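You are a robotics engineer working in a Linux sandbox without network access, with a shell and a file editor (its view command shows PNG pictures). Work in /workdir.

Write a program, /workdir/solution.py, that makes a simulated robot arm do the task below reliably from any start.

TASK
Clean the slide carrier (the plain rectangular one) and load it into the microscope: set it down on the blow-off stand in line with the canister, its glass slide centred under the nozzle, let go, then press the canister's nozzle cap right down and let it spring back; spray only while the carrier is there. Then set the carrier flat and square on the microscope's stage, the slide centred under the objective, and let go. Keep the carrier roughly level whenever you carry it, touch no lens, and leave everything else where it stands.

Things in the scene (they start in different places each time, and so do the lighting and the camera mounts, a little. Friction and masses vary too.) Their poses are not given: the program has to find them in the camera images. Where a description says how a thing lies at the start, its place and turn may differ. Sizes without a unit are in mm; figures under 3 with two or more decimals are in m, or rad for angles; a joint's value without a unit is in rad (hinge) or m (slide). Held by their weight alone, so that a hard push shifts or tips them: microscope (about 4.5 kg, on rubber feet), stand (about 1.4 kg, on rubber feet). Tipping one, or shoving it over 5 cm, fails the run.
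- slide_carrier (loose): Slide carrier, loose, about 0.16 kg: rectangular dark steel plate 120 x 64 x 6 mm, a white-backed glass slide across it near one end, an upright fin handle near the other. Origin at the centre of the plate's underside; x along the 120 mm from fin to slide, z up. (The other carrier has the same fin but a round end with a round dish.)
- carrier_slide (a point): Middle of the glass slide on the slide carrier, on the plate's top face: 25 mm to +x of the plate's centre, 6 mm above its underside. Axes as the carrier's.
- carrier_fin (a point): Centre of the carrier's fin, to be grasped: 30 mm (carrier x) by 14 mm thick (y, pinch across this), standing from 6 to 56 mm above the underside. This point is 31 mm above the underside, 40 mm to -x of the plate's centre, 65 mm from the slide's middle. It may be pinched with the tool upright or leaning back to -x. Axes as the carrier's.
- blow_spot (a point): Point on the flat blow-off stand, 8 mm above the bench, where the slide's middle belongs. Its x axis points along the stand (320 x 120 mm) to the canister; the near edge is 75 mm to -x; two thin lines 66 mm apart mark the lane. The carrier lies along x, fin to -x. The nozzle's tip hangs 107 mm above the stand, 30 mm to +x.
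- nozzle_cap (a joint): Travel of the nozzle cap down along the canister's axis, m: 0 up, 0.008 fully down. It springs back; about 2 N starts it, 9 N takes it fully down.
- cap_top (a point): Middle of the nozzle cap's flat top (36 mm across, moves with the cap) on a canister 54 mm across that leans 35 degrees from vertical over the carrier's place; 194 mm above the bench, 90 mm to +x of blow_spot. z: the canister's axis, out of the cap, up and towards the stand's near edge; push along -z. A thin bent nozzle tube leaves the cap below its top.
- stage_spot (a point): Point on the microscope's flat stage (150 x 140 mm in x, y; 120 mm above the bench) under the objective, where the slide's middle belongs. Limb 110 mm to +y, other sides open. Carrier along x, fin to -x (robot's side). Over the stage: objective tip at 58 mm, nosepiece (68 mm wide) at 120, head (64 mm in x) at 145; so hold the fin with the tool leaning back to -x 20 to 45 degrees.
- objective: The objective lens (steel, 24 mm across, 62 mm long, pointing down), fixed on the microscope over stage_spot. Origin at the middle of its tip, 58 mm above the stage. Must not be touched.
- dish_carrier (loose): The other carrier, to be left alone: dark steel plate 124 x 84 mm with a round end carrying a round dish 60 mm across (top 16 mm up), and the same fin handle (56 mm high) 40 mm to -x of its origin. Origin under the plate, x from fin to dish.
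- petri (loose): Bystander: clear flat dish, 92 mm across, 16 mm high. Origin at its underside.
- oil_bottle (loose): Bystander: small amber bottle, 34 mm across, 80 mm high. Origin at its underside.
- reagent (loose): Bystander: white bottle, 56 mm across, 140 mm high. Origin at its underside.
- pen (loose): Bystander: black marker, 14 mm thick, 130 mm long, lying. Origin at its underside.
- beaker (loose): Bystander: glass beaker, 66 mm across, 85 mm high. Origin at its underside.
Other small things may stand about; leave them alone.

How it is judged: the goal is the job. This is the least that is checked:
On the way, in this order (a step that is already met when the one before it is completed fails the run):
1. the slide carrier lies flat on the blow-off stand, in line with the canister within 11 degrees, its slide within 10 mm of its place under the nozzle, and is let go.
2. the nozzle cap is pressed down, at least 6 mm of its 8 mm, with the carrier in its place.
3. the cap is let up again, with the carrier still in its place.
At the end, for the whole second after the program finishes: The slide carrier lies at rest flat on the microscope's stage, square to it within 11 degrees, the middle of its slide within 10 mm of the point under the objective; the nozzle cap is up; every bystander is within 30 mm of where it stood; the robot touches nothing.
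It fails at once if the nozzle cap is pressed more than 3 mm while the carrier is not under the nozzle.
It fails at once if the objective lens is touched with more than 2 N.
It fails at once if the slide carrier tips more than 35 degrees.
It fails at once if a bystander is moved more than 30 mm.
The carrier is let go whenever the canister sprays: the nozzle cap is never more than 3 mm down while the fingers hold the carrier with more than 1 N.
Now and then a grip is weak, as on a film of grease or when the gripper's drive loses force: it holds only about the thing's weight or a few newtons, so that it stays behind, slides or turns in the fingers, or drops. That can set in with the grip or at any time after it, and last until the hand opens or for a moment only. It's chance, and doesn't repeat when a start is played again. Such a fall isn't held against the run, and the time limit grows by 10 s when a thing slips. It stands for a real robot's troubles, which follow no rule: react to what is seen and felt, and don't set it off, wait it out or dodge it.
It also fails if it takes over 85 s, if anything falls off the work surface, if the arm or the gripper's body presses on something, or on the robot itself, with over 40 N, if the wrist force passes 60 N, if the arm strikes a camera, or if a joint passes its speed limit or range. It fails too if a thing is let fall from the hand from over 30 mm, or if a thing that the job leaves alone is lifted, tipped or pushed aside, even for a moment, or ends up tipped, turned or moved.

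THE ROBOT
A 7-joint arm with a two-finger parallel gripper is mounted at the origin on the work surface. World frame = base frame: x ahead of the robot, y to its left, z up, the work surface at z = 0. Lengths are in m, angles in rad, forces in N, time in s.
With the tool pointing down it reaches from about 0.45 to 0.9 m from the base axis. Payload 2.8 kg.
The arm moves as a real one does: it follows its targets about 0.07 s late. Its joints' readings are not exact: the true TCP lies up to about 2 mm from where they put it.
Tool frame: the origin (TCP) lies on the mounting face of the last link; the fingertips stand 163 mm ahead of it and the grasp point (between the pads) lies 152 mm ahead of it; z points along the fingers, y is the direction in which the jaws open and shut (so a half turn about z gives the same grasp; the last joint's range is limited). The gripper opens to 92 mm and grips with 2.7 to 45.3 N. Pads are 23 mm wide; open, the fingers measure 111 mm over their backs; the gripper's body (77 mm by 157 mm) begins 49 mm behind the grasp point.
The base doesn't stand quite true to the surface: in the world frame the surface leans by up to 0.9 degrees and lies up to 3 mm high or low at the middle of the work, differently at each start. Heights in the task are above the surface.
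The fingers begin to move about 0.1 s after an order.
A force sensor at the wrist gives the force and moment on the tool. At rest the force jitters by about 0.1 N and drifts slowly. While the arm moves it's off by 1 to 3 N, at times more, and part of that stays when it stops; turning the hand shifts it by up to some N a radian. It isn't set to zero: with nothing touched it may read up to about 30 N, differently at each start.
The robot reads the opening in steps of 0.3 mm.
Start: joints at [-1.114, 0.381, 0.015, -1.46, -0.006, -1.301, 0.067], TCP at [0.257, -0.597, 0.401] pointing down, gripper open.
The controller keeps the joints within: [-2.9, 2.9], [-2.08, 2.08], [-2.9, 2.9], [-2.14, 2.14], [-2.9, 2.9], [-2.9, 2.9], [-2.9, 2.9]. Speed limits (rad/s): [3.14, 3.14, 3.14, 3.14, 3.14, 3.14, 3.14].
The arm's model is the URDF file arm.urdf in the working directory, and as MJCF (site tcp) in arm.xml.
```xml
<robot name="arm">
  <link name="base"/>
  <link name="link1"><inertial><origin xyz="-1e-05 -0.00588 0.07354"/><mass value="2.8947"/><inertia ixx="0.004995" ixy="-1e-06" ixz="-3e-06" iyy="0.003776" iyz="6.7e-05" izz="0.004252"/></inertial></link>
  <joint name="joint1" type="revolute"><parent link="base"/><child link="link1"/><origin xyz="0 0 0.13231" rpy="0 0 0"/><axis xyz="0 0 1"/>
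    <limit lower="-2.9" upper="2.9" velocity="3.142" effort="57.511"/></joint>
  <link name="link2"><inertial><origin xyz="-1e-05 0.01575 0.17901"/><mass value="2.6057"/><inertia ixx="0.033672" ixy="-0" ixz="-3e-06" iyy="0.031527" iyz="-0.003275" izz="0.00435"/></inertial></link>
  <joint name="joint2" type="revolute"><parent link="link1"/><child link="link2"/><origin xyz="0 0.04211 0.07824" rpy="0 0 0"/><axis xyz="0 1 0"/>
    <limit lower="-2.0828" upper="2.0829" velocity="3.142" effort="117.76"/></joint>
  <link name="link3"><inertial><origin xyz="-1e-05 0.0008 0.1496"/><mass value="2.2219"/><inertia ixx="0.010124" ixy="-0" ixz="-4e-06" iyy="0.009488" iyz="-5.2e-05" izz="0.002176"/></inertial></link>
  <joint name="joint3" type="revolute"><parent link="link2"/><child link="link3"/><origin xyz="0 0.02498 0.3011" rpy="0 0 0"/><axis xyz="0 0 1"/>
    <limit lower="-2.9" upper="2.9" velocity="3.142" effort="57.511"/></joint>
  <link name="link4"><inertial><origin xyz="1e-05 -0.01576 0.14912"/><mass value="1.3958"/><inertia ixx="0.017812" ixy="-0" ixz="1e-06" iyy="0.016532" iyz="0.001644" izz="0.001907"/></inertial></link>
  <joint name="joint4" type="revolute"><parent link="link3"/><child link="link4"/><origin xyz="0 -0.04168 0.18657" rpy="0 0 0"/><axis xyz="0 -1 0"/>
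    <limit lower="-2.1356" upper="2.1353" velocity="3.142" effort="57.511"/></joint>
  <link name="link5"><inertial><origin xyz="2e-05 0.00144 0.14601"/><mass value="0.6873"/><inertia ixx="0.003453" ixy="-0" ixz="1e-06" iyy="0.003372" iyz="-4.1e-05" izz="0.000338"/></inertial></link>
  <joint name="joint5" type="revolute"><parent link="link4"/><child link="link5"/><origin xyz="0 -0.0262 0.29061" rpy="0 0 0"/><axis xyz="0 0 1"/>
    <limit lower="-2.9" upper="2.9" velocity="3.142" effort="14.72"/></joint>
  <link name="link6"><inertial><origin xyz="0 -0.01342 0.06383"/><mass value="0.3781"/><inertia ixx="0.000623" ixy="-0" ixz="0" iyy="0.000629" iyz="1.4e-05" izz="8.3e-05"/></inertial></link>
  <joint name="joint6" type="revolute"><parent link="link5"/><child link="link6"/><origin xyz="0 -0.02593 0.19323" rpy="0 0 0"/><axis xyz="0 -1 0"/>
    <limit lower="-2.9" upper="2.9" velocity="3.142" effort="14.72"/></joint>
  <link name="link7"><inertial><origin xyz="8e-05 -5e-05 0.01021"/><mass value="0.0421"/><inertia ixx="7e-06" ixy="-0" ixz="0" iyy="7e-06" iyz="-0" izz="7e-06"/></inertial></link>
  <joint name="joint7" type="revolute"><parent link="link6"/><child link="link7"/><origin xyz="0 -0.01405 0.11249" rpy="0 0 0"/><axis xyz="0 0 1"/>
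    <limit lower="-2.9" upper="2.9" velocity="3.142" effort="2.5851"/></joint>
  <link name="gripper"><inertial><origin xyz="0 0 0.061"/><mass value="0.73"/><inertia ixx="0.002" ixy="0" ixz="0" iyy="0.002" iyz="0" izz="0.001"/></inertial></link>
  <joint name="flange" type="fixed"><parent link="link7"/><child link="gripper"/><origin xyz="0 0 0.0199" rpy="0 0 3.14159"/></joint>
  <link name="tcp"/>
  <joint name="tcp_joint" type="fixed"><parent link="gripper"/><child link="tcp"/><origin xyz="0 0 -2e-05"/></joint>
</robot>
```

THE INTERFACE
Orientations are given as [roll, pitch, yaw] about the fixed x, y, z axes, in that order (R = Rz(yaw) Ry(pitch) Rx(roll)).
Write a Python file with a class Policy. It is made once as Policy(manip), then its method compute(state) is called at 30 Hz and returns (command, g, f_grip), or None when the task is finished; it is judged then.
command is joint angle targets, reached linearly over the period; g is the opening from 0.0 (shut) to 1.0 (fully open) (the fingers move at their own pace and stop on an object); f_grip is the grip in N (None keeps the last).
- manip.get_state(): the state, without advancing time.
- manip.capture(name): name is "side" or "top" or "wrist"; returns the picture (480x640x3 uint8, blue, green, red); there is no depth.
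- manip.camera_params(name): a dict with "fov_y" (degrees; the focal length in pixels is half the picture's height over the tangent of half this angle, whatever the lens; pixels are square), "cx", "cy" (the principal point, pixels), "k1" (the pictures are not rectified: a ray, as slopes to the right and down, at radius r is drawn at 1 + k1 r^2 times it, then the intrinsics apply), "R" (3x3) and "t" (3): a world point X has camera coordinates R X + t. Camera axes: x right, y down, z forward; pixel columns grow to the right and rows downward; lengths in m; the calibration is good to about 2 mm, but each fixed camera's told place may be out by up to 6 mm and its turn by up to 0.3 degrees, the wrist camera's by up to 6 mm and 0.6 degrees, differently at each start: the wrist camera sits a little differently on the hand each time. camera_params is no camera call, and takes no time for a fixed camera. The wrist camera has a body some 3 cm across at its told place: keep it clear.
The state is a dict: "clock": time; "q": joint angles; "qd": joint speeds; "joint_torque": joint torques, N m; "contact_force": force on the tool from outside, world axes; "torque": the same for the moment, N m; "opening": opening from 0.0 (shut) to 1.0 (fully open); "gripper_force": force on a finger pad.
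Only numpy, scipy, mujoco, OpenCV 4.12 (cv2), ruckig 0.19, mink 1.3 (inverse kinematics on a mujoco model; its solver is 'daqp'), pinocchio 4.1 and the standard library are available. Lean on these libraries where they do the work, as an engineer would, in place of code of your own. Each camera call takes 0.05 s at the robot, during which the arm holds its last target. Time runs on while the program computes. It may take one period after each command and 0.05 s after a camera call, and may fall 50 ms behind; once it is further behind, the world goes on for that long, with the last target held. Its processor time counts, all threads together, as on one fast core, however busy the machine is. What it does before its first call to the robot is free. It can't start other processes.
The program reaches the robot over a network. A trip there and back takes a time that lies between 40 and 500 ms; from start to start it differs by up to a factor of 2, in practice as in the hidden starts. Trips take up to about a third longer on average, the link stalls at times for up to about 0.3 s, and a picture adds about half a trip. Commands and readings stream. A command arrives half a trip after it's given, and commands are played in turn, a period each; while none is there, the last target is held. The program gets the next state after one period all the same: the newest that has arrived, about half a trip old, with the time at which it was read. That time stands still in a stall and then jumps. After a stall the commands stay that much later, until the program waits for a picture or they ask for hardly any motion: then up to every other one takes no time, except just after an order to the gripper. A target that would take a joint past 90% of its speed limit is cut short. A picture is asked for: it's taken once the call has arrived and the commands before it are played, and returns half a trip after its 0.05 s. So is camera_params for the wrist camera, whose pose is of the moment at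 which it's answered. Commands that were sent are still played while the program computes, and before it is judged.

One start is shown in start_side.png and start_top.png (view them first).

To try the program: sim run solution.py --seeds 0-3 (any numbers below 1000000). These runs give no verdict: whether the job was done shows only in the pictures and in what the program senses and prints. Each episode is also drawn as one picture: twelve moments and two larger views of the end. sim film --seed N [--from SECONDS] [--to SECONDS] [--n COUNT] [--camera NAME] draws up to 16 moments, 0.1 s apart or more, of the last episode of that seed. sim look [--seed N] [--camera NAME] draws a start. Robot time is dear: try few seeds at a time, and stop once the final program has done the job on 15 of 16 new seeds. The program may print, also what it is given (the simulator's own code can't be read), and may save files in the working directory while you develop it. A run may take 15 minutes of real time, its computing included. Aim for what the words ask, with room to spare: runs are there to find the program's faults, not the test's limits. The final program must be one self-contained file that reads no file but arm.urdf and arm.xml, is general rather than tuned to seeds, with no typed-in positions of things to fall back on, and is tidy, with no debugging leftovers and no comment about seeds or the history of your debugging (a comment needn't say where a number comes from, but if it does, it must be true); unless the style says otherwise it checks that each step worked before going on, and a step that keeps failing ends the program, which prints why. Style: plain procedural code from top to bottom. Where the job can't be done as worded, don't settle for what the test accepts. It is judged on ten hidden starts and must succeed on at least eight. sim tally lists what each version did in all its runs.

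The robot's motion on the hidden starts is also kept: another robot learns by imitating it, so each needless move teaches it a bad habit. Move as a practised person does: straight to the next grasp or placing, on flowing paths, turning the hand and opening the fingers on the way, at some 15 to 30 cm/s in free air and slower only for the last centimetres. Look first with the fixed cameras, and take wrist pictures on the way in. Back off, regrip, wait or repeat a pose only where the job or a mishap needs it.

View /workdir/start_side.png

View /workdir/start_top.png

```bash
cd /workdir; ls -la; cat arm.xml; sim --help; nproc; python -V
```

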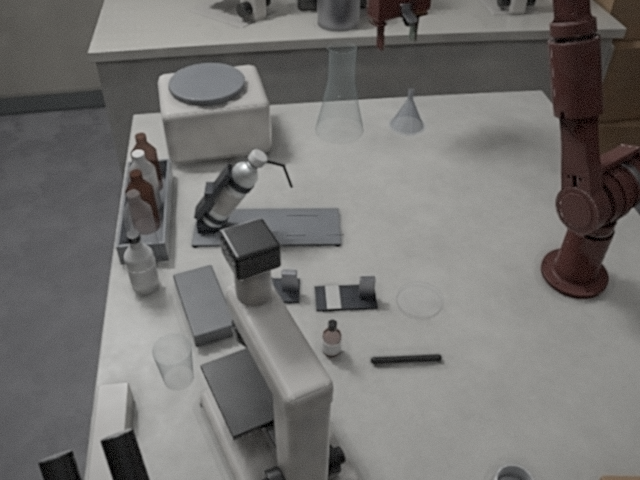

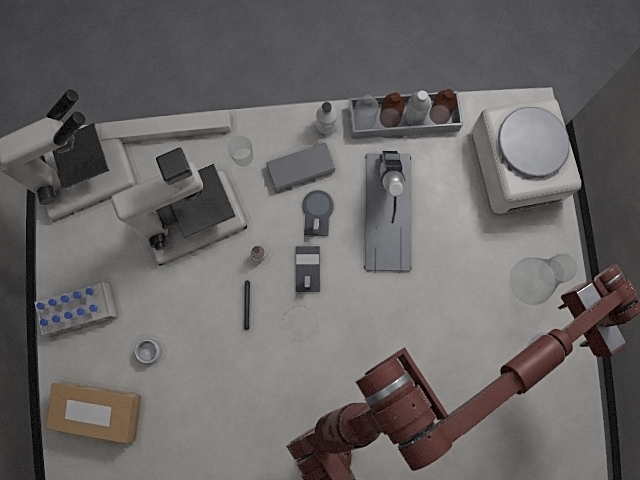

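```text
total 824
drwxr-xr-x  3 agent agent   4096 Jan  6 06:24 .
drwxr-xr-x 23 root  root    4096 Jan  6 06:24 ..
-rw-r--r--  1 agent agent   3457 Jan  1  1970 arm.urdf
-rw-r--r--  1 agent agent   2397 Jan  1  1970 arm.xml
drwxr-xr-x  2 agent agent   4096 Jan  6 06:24 pics
-rw-r--r--  1 agent agent 404225 Jan  1  1970 start_side.png
-rw-r--r--  1 agent agent 417046 Jan  1  1970 start_top.png
<mujoco model="arm">
  <compiler angle="radian" eulerseq="XYZ"/>
  <worldbody>
    <body name="link1" pos="0 0 0.13231" euler="0 0 0">
      <joint name="joint1" axis="0 0 1" range="-2.9 2.9" armature="0.302"/>
      <inertial pos="-1e-05 -0.00588 0.07354" mass="2.8947" fullinertia="0.004995 0.003776 0.004252 -1e-06 -3e-06 6.7e-05"/>
      <body name="link2" pos="0 0.04211 0.07824" euler="0 0 0">
        <joint name="joint2" axis="0 1 0" range="-2.0828 2.0829" armature="0.604"/>
        <inertial pos="-1e-05 0.01575 0.17901" mass="2.6057" fullinertia="0.033672 0.031527 0.00435 -0 -3e-06 -0.003275"/>
        <body name="link3" pos="0 0.02498 0.3011" euler="0 0 0">
          <joint name="joint3" axis="0 0 1" range="-2.9 2.9" armature="0.146"/>
          <inertial pos="-1e-05 0.0008 0.1496" mass="2.2219" fullinertia="0.010124 0.009488 0.002176 -0 -4e-06 -5.2e-05"/>
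          <body name="link4" pos="0 -0.04168 0.18657" euler="0 0 0">
            <joint name="joint4" axis="0 -1 0" range="-2.1356 2.1353" armature="0.16"/>
            <inertial pos="1e-05 -0.01576 0.14912" mass="1.3958" fullinertia="0.017812 0.016532 0.001907 -0 1e-06 0.001644"/>
            <body name="link5" pos="0 -0.0262 0.29061" euler="0 0 0">
              <joint name="joint5" axis="0 0 1" range="-2.9 2.9" armature="0.024"/>
              <inertial pos="2e-05 0.00144 0.14601" mass="0.6873" fullinertia="0.003453 0.003372 0.000338 -0 1e-06 -4.1e-05"/>
              <body name="link6" pos="0 -0.02593 0.19323" euler="0 0 0">
                <joint name="joint6" axis="0 -1 0" range="-2.9 2.9" armature="0.0235"/>
                <inertial pos="0 -0.01342 0.06383" mass="0.3781" fullinertia="0.000623 0.000629 8.3e-05 -0 0 1.4e-05"/>
                <body name="link7" pos="0 -0.01405 0.11249" euler="0 0 0">
                  <joint name="joint7" axis="0 0 1" range="-2.9 2.9" armature="0.00266"/>
                  <inertial pos="8e-05 -5e-05 0.01021" mass="0.0421" fullinertia="7e-06 7e-06 7e-06 -0 0 -0"/>
                  <body name="gripper" pos="0 0 0.0199" euler="0 0 3.14159">
                    <inertial pos="0 0 0.061" mass="0.73" diaginertia="0.002 0.002 0.001"/>
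                    <site name="tcp" pos="0 0 -2e-05"/>
                  </body>
                </body>
              </body>
            </body>
          </body>
        </body>
      </body>
    </body>
  </worldbody>
</mujoco>usage: sim [-h] {run,look,film,tally} ...

positional arguments:
  {run,look,film,tally}

options:
  -h, --help            show this help message and exit
4
Python 3.13.15
```

```bash
cd /workdir; for c in run look film tally; do sim $c --help; done; ls pics; sim look --seed 1; sim look --seed 2 --camera wrist; ls pics
```

```text
usage: sim run [-h] [--seeds SEEDS] [--film] program

positional arguments:
  program

options:
  -h, --help     show this help message and exit
  --seeds SEEDS
  --film
usage: sim look [-h] [--seed SEED] [--camera CAMERA]

options:
  -h, --help       show this help message and exit
  --seed SEED
  --camera CAMERA
usage: sim film [-h] [--seed SEED] [--from START] [--to STOP] [--n N]
                [--camera CAMERA]

options:
  -h, --help       show this help message and exit
  --seed SEED
  --from START
  --to STOP
  --n N
  --camera CAMERA
usage: sim tally [-h] [program]

positional arguments:
  program

options:
  -h, --help  show this help message and exit
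picture: /workdir/pics/look_1.png
picture: /workdir/pics/look_2.png
look_1.png
look_2.png
```

View /workdir/pics/look_1.png

View /workdir/pics/look_2.png

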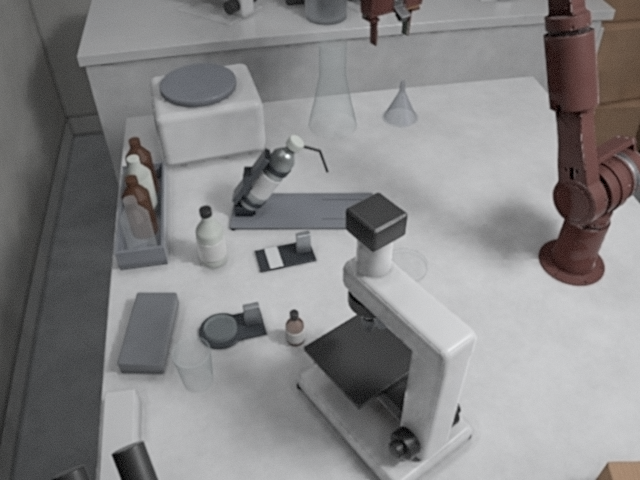

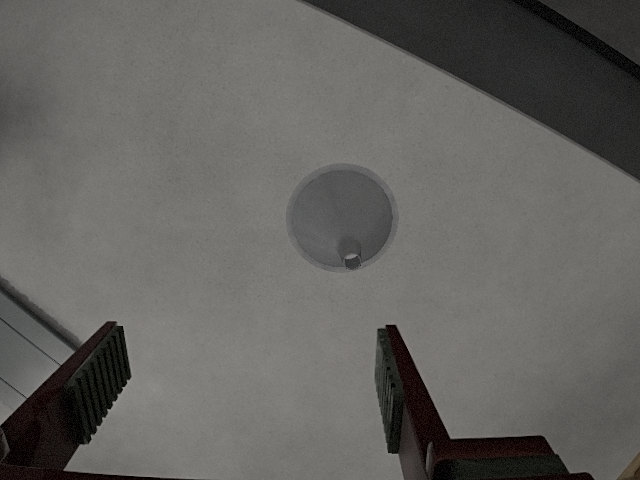

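```bash
cd /workdir; mkdir -p data dev; cat > dev/grab.py <<'E'
import numpy as np, pickle, os, time, glob
class Policy:
    def __init__(s, m):
        s.m=m
    def compute(s, st):
        m=s.m; d={'st':st}
        for c in ('top','side','wrist'):
            t0=m.get_state()['clock']
            d[c]=m.capture(c); d[c+'_p']=m.camera_params(c)
            print(c,t0,m.get_state()['clock'])
        n=len(glob.glob('/workdir/data/g*.pkl'))
        import hashlib
        h=hashlib.md5(d['top'].tobytes()).hexdigest()[:6]
        pickle.dump(d,open(f'/workdir/data/g_{h}.pkl','wb'))
        print('saved',h)
        print({k:v for k,v in d.items() if k.endswith('_p') or k=='st'})
        return None
E
time sim run dev/grab.py --seeds 0-1; ls data pics
```

```text
seed 0: ran (2.02 s)
  peaks (forces smoothed over 0.04 s; joint_speed as a share of its limit): {'wrist_N': 0.1, 'joint_speed': 0.0}
  printed:
    top 0.0 0.1417
    side 0.1417 0.3833
    wrist 0.3833 0.675
    saved 9b172b
    {'st': {'clock': 0.0, 'q': array([-1.11182   ,  0.38090751,  0.01771659, -1.46252186, -0.00308186,
           -1.30081476,  0.06808213]), 'qd': array([-1.44713163e-03, -1.12828197e-03, -1.00007612e-03, -4.73858406e-04,
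            2.56421163e-03,  3.10418435e-03, -1.94071482e-05]), 'joint_torque': array([ -0.13112637, -24.74538324,  -0.98272402,   9.78088244,
            -0.56100439,  -0.269294  ,   0.04200214]), 'contact_force': array([ 2.43913287,  4.54152278, -7.59770565]), 'torque': array([ 0.1421314, -0.0119932,  0.0370215]), 'gripper_force': 0.0, 'opening': 1.0001091941471936}, 'top_p': {'fov_y': 40.89467008674373, 'cx': 321.30620544031626, 'cy': 238.72451026742425, 'k1': -0.22134010920536276, 'R': array([[-0.00728684, -0.99994426, -0.00764108],
           [-0.98038639,  0.00864889, -0.19689519],
           [ 0.1969503 ,  0.00605647, -0.98039477]]), 't': array([-0.02892874,  0.55846535,  1.5729262 ])}, 'side_p': {'fov_y': 41.77216770232589, 'cx': 313.6901711701446, 'cy': 242.58290074665547, 'k1': -0.10278481060974974, 'R': array([[-0.9907009 ,  0.13491225,  0.0176182 ],
           [ 0.08084486,  0.68786542, -0.7213219 ],
           [-0.10943412, -0.71318991, -0.69237585]]), 't': array([0.54044621, 0.07488342, 1.27009829])}, 'wrist_p': {'fov_y': 55.888604111505956, 'cx': 314.5703638349617, 'cy': 246.58218204993887, 'k1': -0.11498748628568489, 'R': array([[-0.91731826, -0.39813844, -0.00360436],
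           [-0.37873523,  0.8697487 ,  0.31638081],
           [-0.12282848,  0.291587  , -0.94862542]]), 't': array([-0.023132  ,  0.57646104,  0.59144428])}}
seed 1: ran (2.0 s)
  peaks (forces smoothed over 0.04 s; joint_speed as a share of its limit): {'wrist_N': 0.17, 'joint_speed': 0.0}
  printed:
    top 0.0 0.1417
    side 0.1417 0.35
    wrist 0.35 0.65
    saved fa0040
    {'st': {'clock': 0.0, 'q': array([-1.1154546 ,  0.38369612,  0.01759458, -1.46261089, -0.00576779,
           -1.30080053,  0.06773627]), 'qd': array([-0.00115096, -0.00118466,  0.00265822,  0.00301132,  0.00164099,
            0.00145461,  0.00104304]), 'joint_torque': array([  0.20018291, -20.73547767,  -0.84785636,   9.86117625,
            -0.82043969,  -0.27347144,   0.04963621]), 'contact_force': array([ 0.63583626, -4.43401198, -1.9619892 ]), 'torque': array([ 0.01204474, -0.00532917,  0.00302883]), 'gripper_force': 0.0, 'opening': 1.0001091941471936}, 'top_p': {'fov_y': 40.89467008674373, 'cx': 321.30620544031626, 'cy': 238.72451026742425, 'k1': -0.22134010920536276, 'R': array([[-0.03592142, -0.9993224 , -0.00802449],
           [-0.98099322,  0.03679244, -0.19052194],
           [ 0.19068809,  0.00102815, -0.98165014]]), 't': array([0.00453295, 0.55534885, 1.59738506])}, 'side_p': {'fov_y': 41.77216770232589, 'cx': 313.6901711701446, 'cy': 242.58290074665547, 'k1': -0.10278481060974974, 'R': array([[-0.98566115,  0.1687003 , -0.00350778],
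           [ 0.11881006,  0.67910708, -0.72436023],
           [-0.11981763, -0.7143905 , -0.68941276]]), 't': array([0.53705759, 0.04422021, 1.29454159])}, 'wrist_p': {'fov_y': 55.888604111505956, 'cx': 314.5703638349617, 'cy': 246.58218204993887, 'k1': -0.11498748628568489, 'R': array([[-9.18387824e-01, -3.95680908e-01, -6.50284900e-04],
           [-3.75213898e-01,  8.70359171e-01,  3.18887824e-01],
           [-1.25611842e-01,  2.93106691e-01, -9.47792241e-01]]), 't': array([-0.02536717,  0.57598768,  0.59128833])}}
2 run
data:
g_9b172b.pkl
g_fa0040.pkl

pics:
look_1.png
look_2.png

real	0m4.921s
user	0m0.041s
sys	0m0.004s
```

```bash
cd /workdir; sed -i '/print({k/d; /print(c,t0/d' dev/grab.py; mv data/g_9b172b.pkl data/s0.pkl; mv data/g_fa0040.pkl data/s1.pkl
for s in $(seq 2 23); do sim run dev/grab.py --seeds $s >/dev/null; mv data/g_*.pkl data/s$s.pkl; done
cat > dev/mont.py <<'E'
import pickle,cv2,numpy as np
D=[pickle.load(open(f'data/s{i}.pkl','rb')) for i in range(24)]
for c in('top','side'):
  for k in range(2):
    im=[d[c] for d in D[12*k:12*k+12]]
    cv2.imwrite(f'pics/m_{c}{k}.png',np.vstack([np.hstack(im[i*3:i*3+3]) for i in range(4)]))
for d in D:
    print([np.round(-d[c+'_p']['R'].T@d[c+'_p']['t'],3) for c in('top','side','wrist')])
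E
python dev/mont.py
```

View /workdir/pics/m_top0.png

View /workdir/pics/m_side0.png

View /workdir/pics/m_top1.png

```text
[array([ 0.238, -0.043,  1.652]), array([0.668, 0.781, 0.924]), array([ 0.27 , -0.683,  0.379])]
[array([ 0.24 , -0.018,  1.674]), array([0.679, 0.804, 0.926]), array([ 0.267, -0.685,  0.377])]
[array([ 0.227, -0.019,  1.674]), array([0.661, 0.797, 0.959]), array([ 0.269, -0.683,  0.379])]
[array([ 0.219, -0.026,  1.67 ]), array([0.634, 0.809, 0.918]), array([ 0.27 , -0.683,  0.379])]
[array([ 0.235, -0.028,  1.679]), array([0.692, 0.779, 0.943]), array([ 0.268, -0.685,  0.38 ])]
[array([ 0.23 , -0.028,  1.661]), array([0.651, 0.788, 0.944]), array([ 0.27 , -0.683,  0.379])]
[array([ 0.275, -0.037,  1.669]), array([0.678, 0.787, 0.931]), array([ 0.267, -0.684,  0.379])]
[array([ 0.205, -0.048,  1.653]), array([0.643, 0.773, 0.947]), array([ 0.27 , -0.683,  0.377])]
[array([ 0.26 , -0.008,  1.667]), array([0.688, 0.792, 0.951]), array([ 0.267, -0.684,  0.379])]
[array([ 0.247, -0.011,  1.677]), array([0.691, 0.811, 0.93 ]), array([ 0.267, -0.684,  0.379])]
[array([ 0.274, -0.038,  1.685]), array([0.695, 0.802, 0.958]), array([ 0.268, -0.686,  0.378])]
[array([ 0.217, -0.019,  1.676]), array([0.669, 0.792, 0.951]), array([ 0.268, -0.684,  0.379])]
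[array([ 0.223, -0.   ,  1.662]), array([0.642, 0.815, 0.943]), array([ 0.269, -0.683,  0.379])]
[array([ 0.268, -0.029,  1.679]), array([0.663, 0.792, 0.947]), array([ 0.267, -0.684,  0.379])]
[array([ 0.239, -0.01 ,  1.666]), array([0.653, 0.791, 0.929]), array([ 0.27 , -0.684,  0.378])]
[array([ 0.223, -0.034,  1.672]), array([0.66 , 0.79 , 0.952]), array([ 0.27 , -0.684,  0.38 ])]
[array([ 0.234, -0.031,  1.676]), array([0.688, 0.784, 0.918]), array([ 0.267, -0.684,  0.379])]
[array([ 0.252, -0.027,  1.661]), array([0.66 , 0.77 , 0.929]), array([ 0.27 , -0.684,  0.377])]
[array([ 0.219, -0.04 ,  1.672]), array([0.645, 0.797, 0.954]), array([ 0.27 , -0.684,  0.379])]
[array([ 0.239, -0.039,  1.667]), array([0.658, 0.782, 0.947]), array([ 0.27 , -0.684,  0.379])]
[array([0.237, 0.014, 1.675]), array([0.648, 0.788, 0.92 ]), array([ 0.27 , -0.684,  0.377])]
[array([0.274, 0.009, 1.665]), array([0.673, 0.809, 0.927]), array([ 0.268, -0.685,  0.377])]
[array([ 0.234, -0.024,  1.648]), array([0.671, 0.794, 0.93 ]), array([ 0.267, -0.685,  0.38 ])]
[array([ 0.233, -0.002,  1.684]), array([0.647, 0.793, 0.941]), array([ 0.268, -0.684,  0.379])]
```

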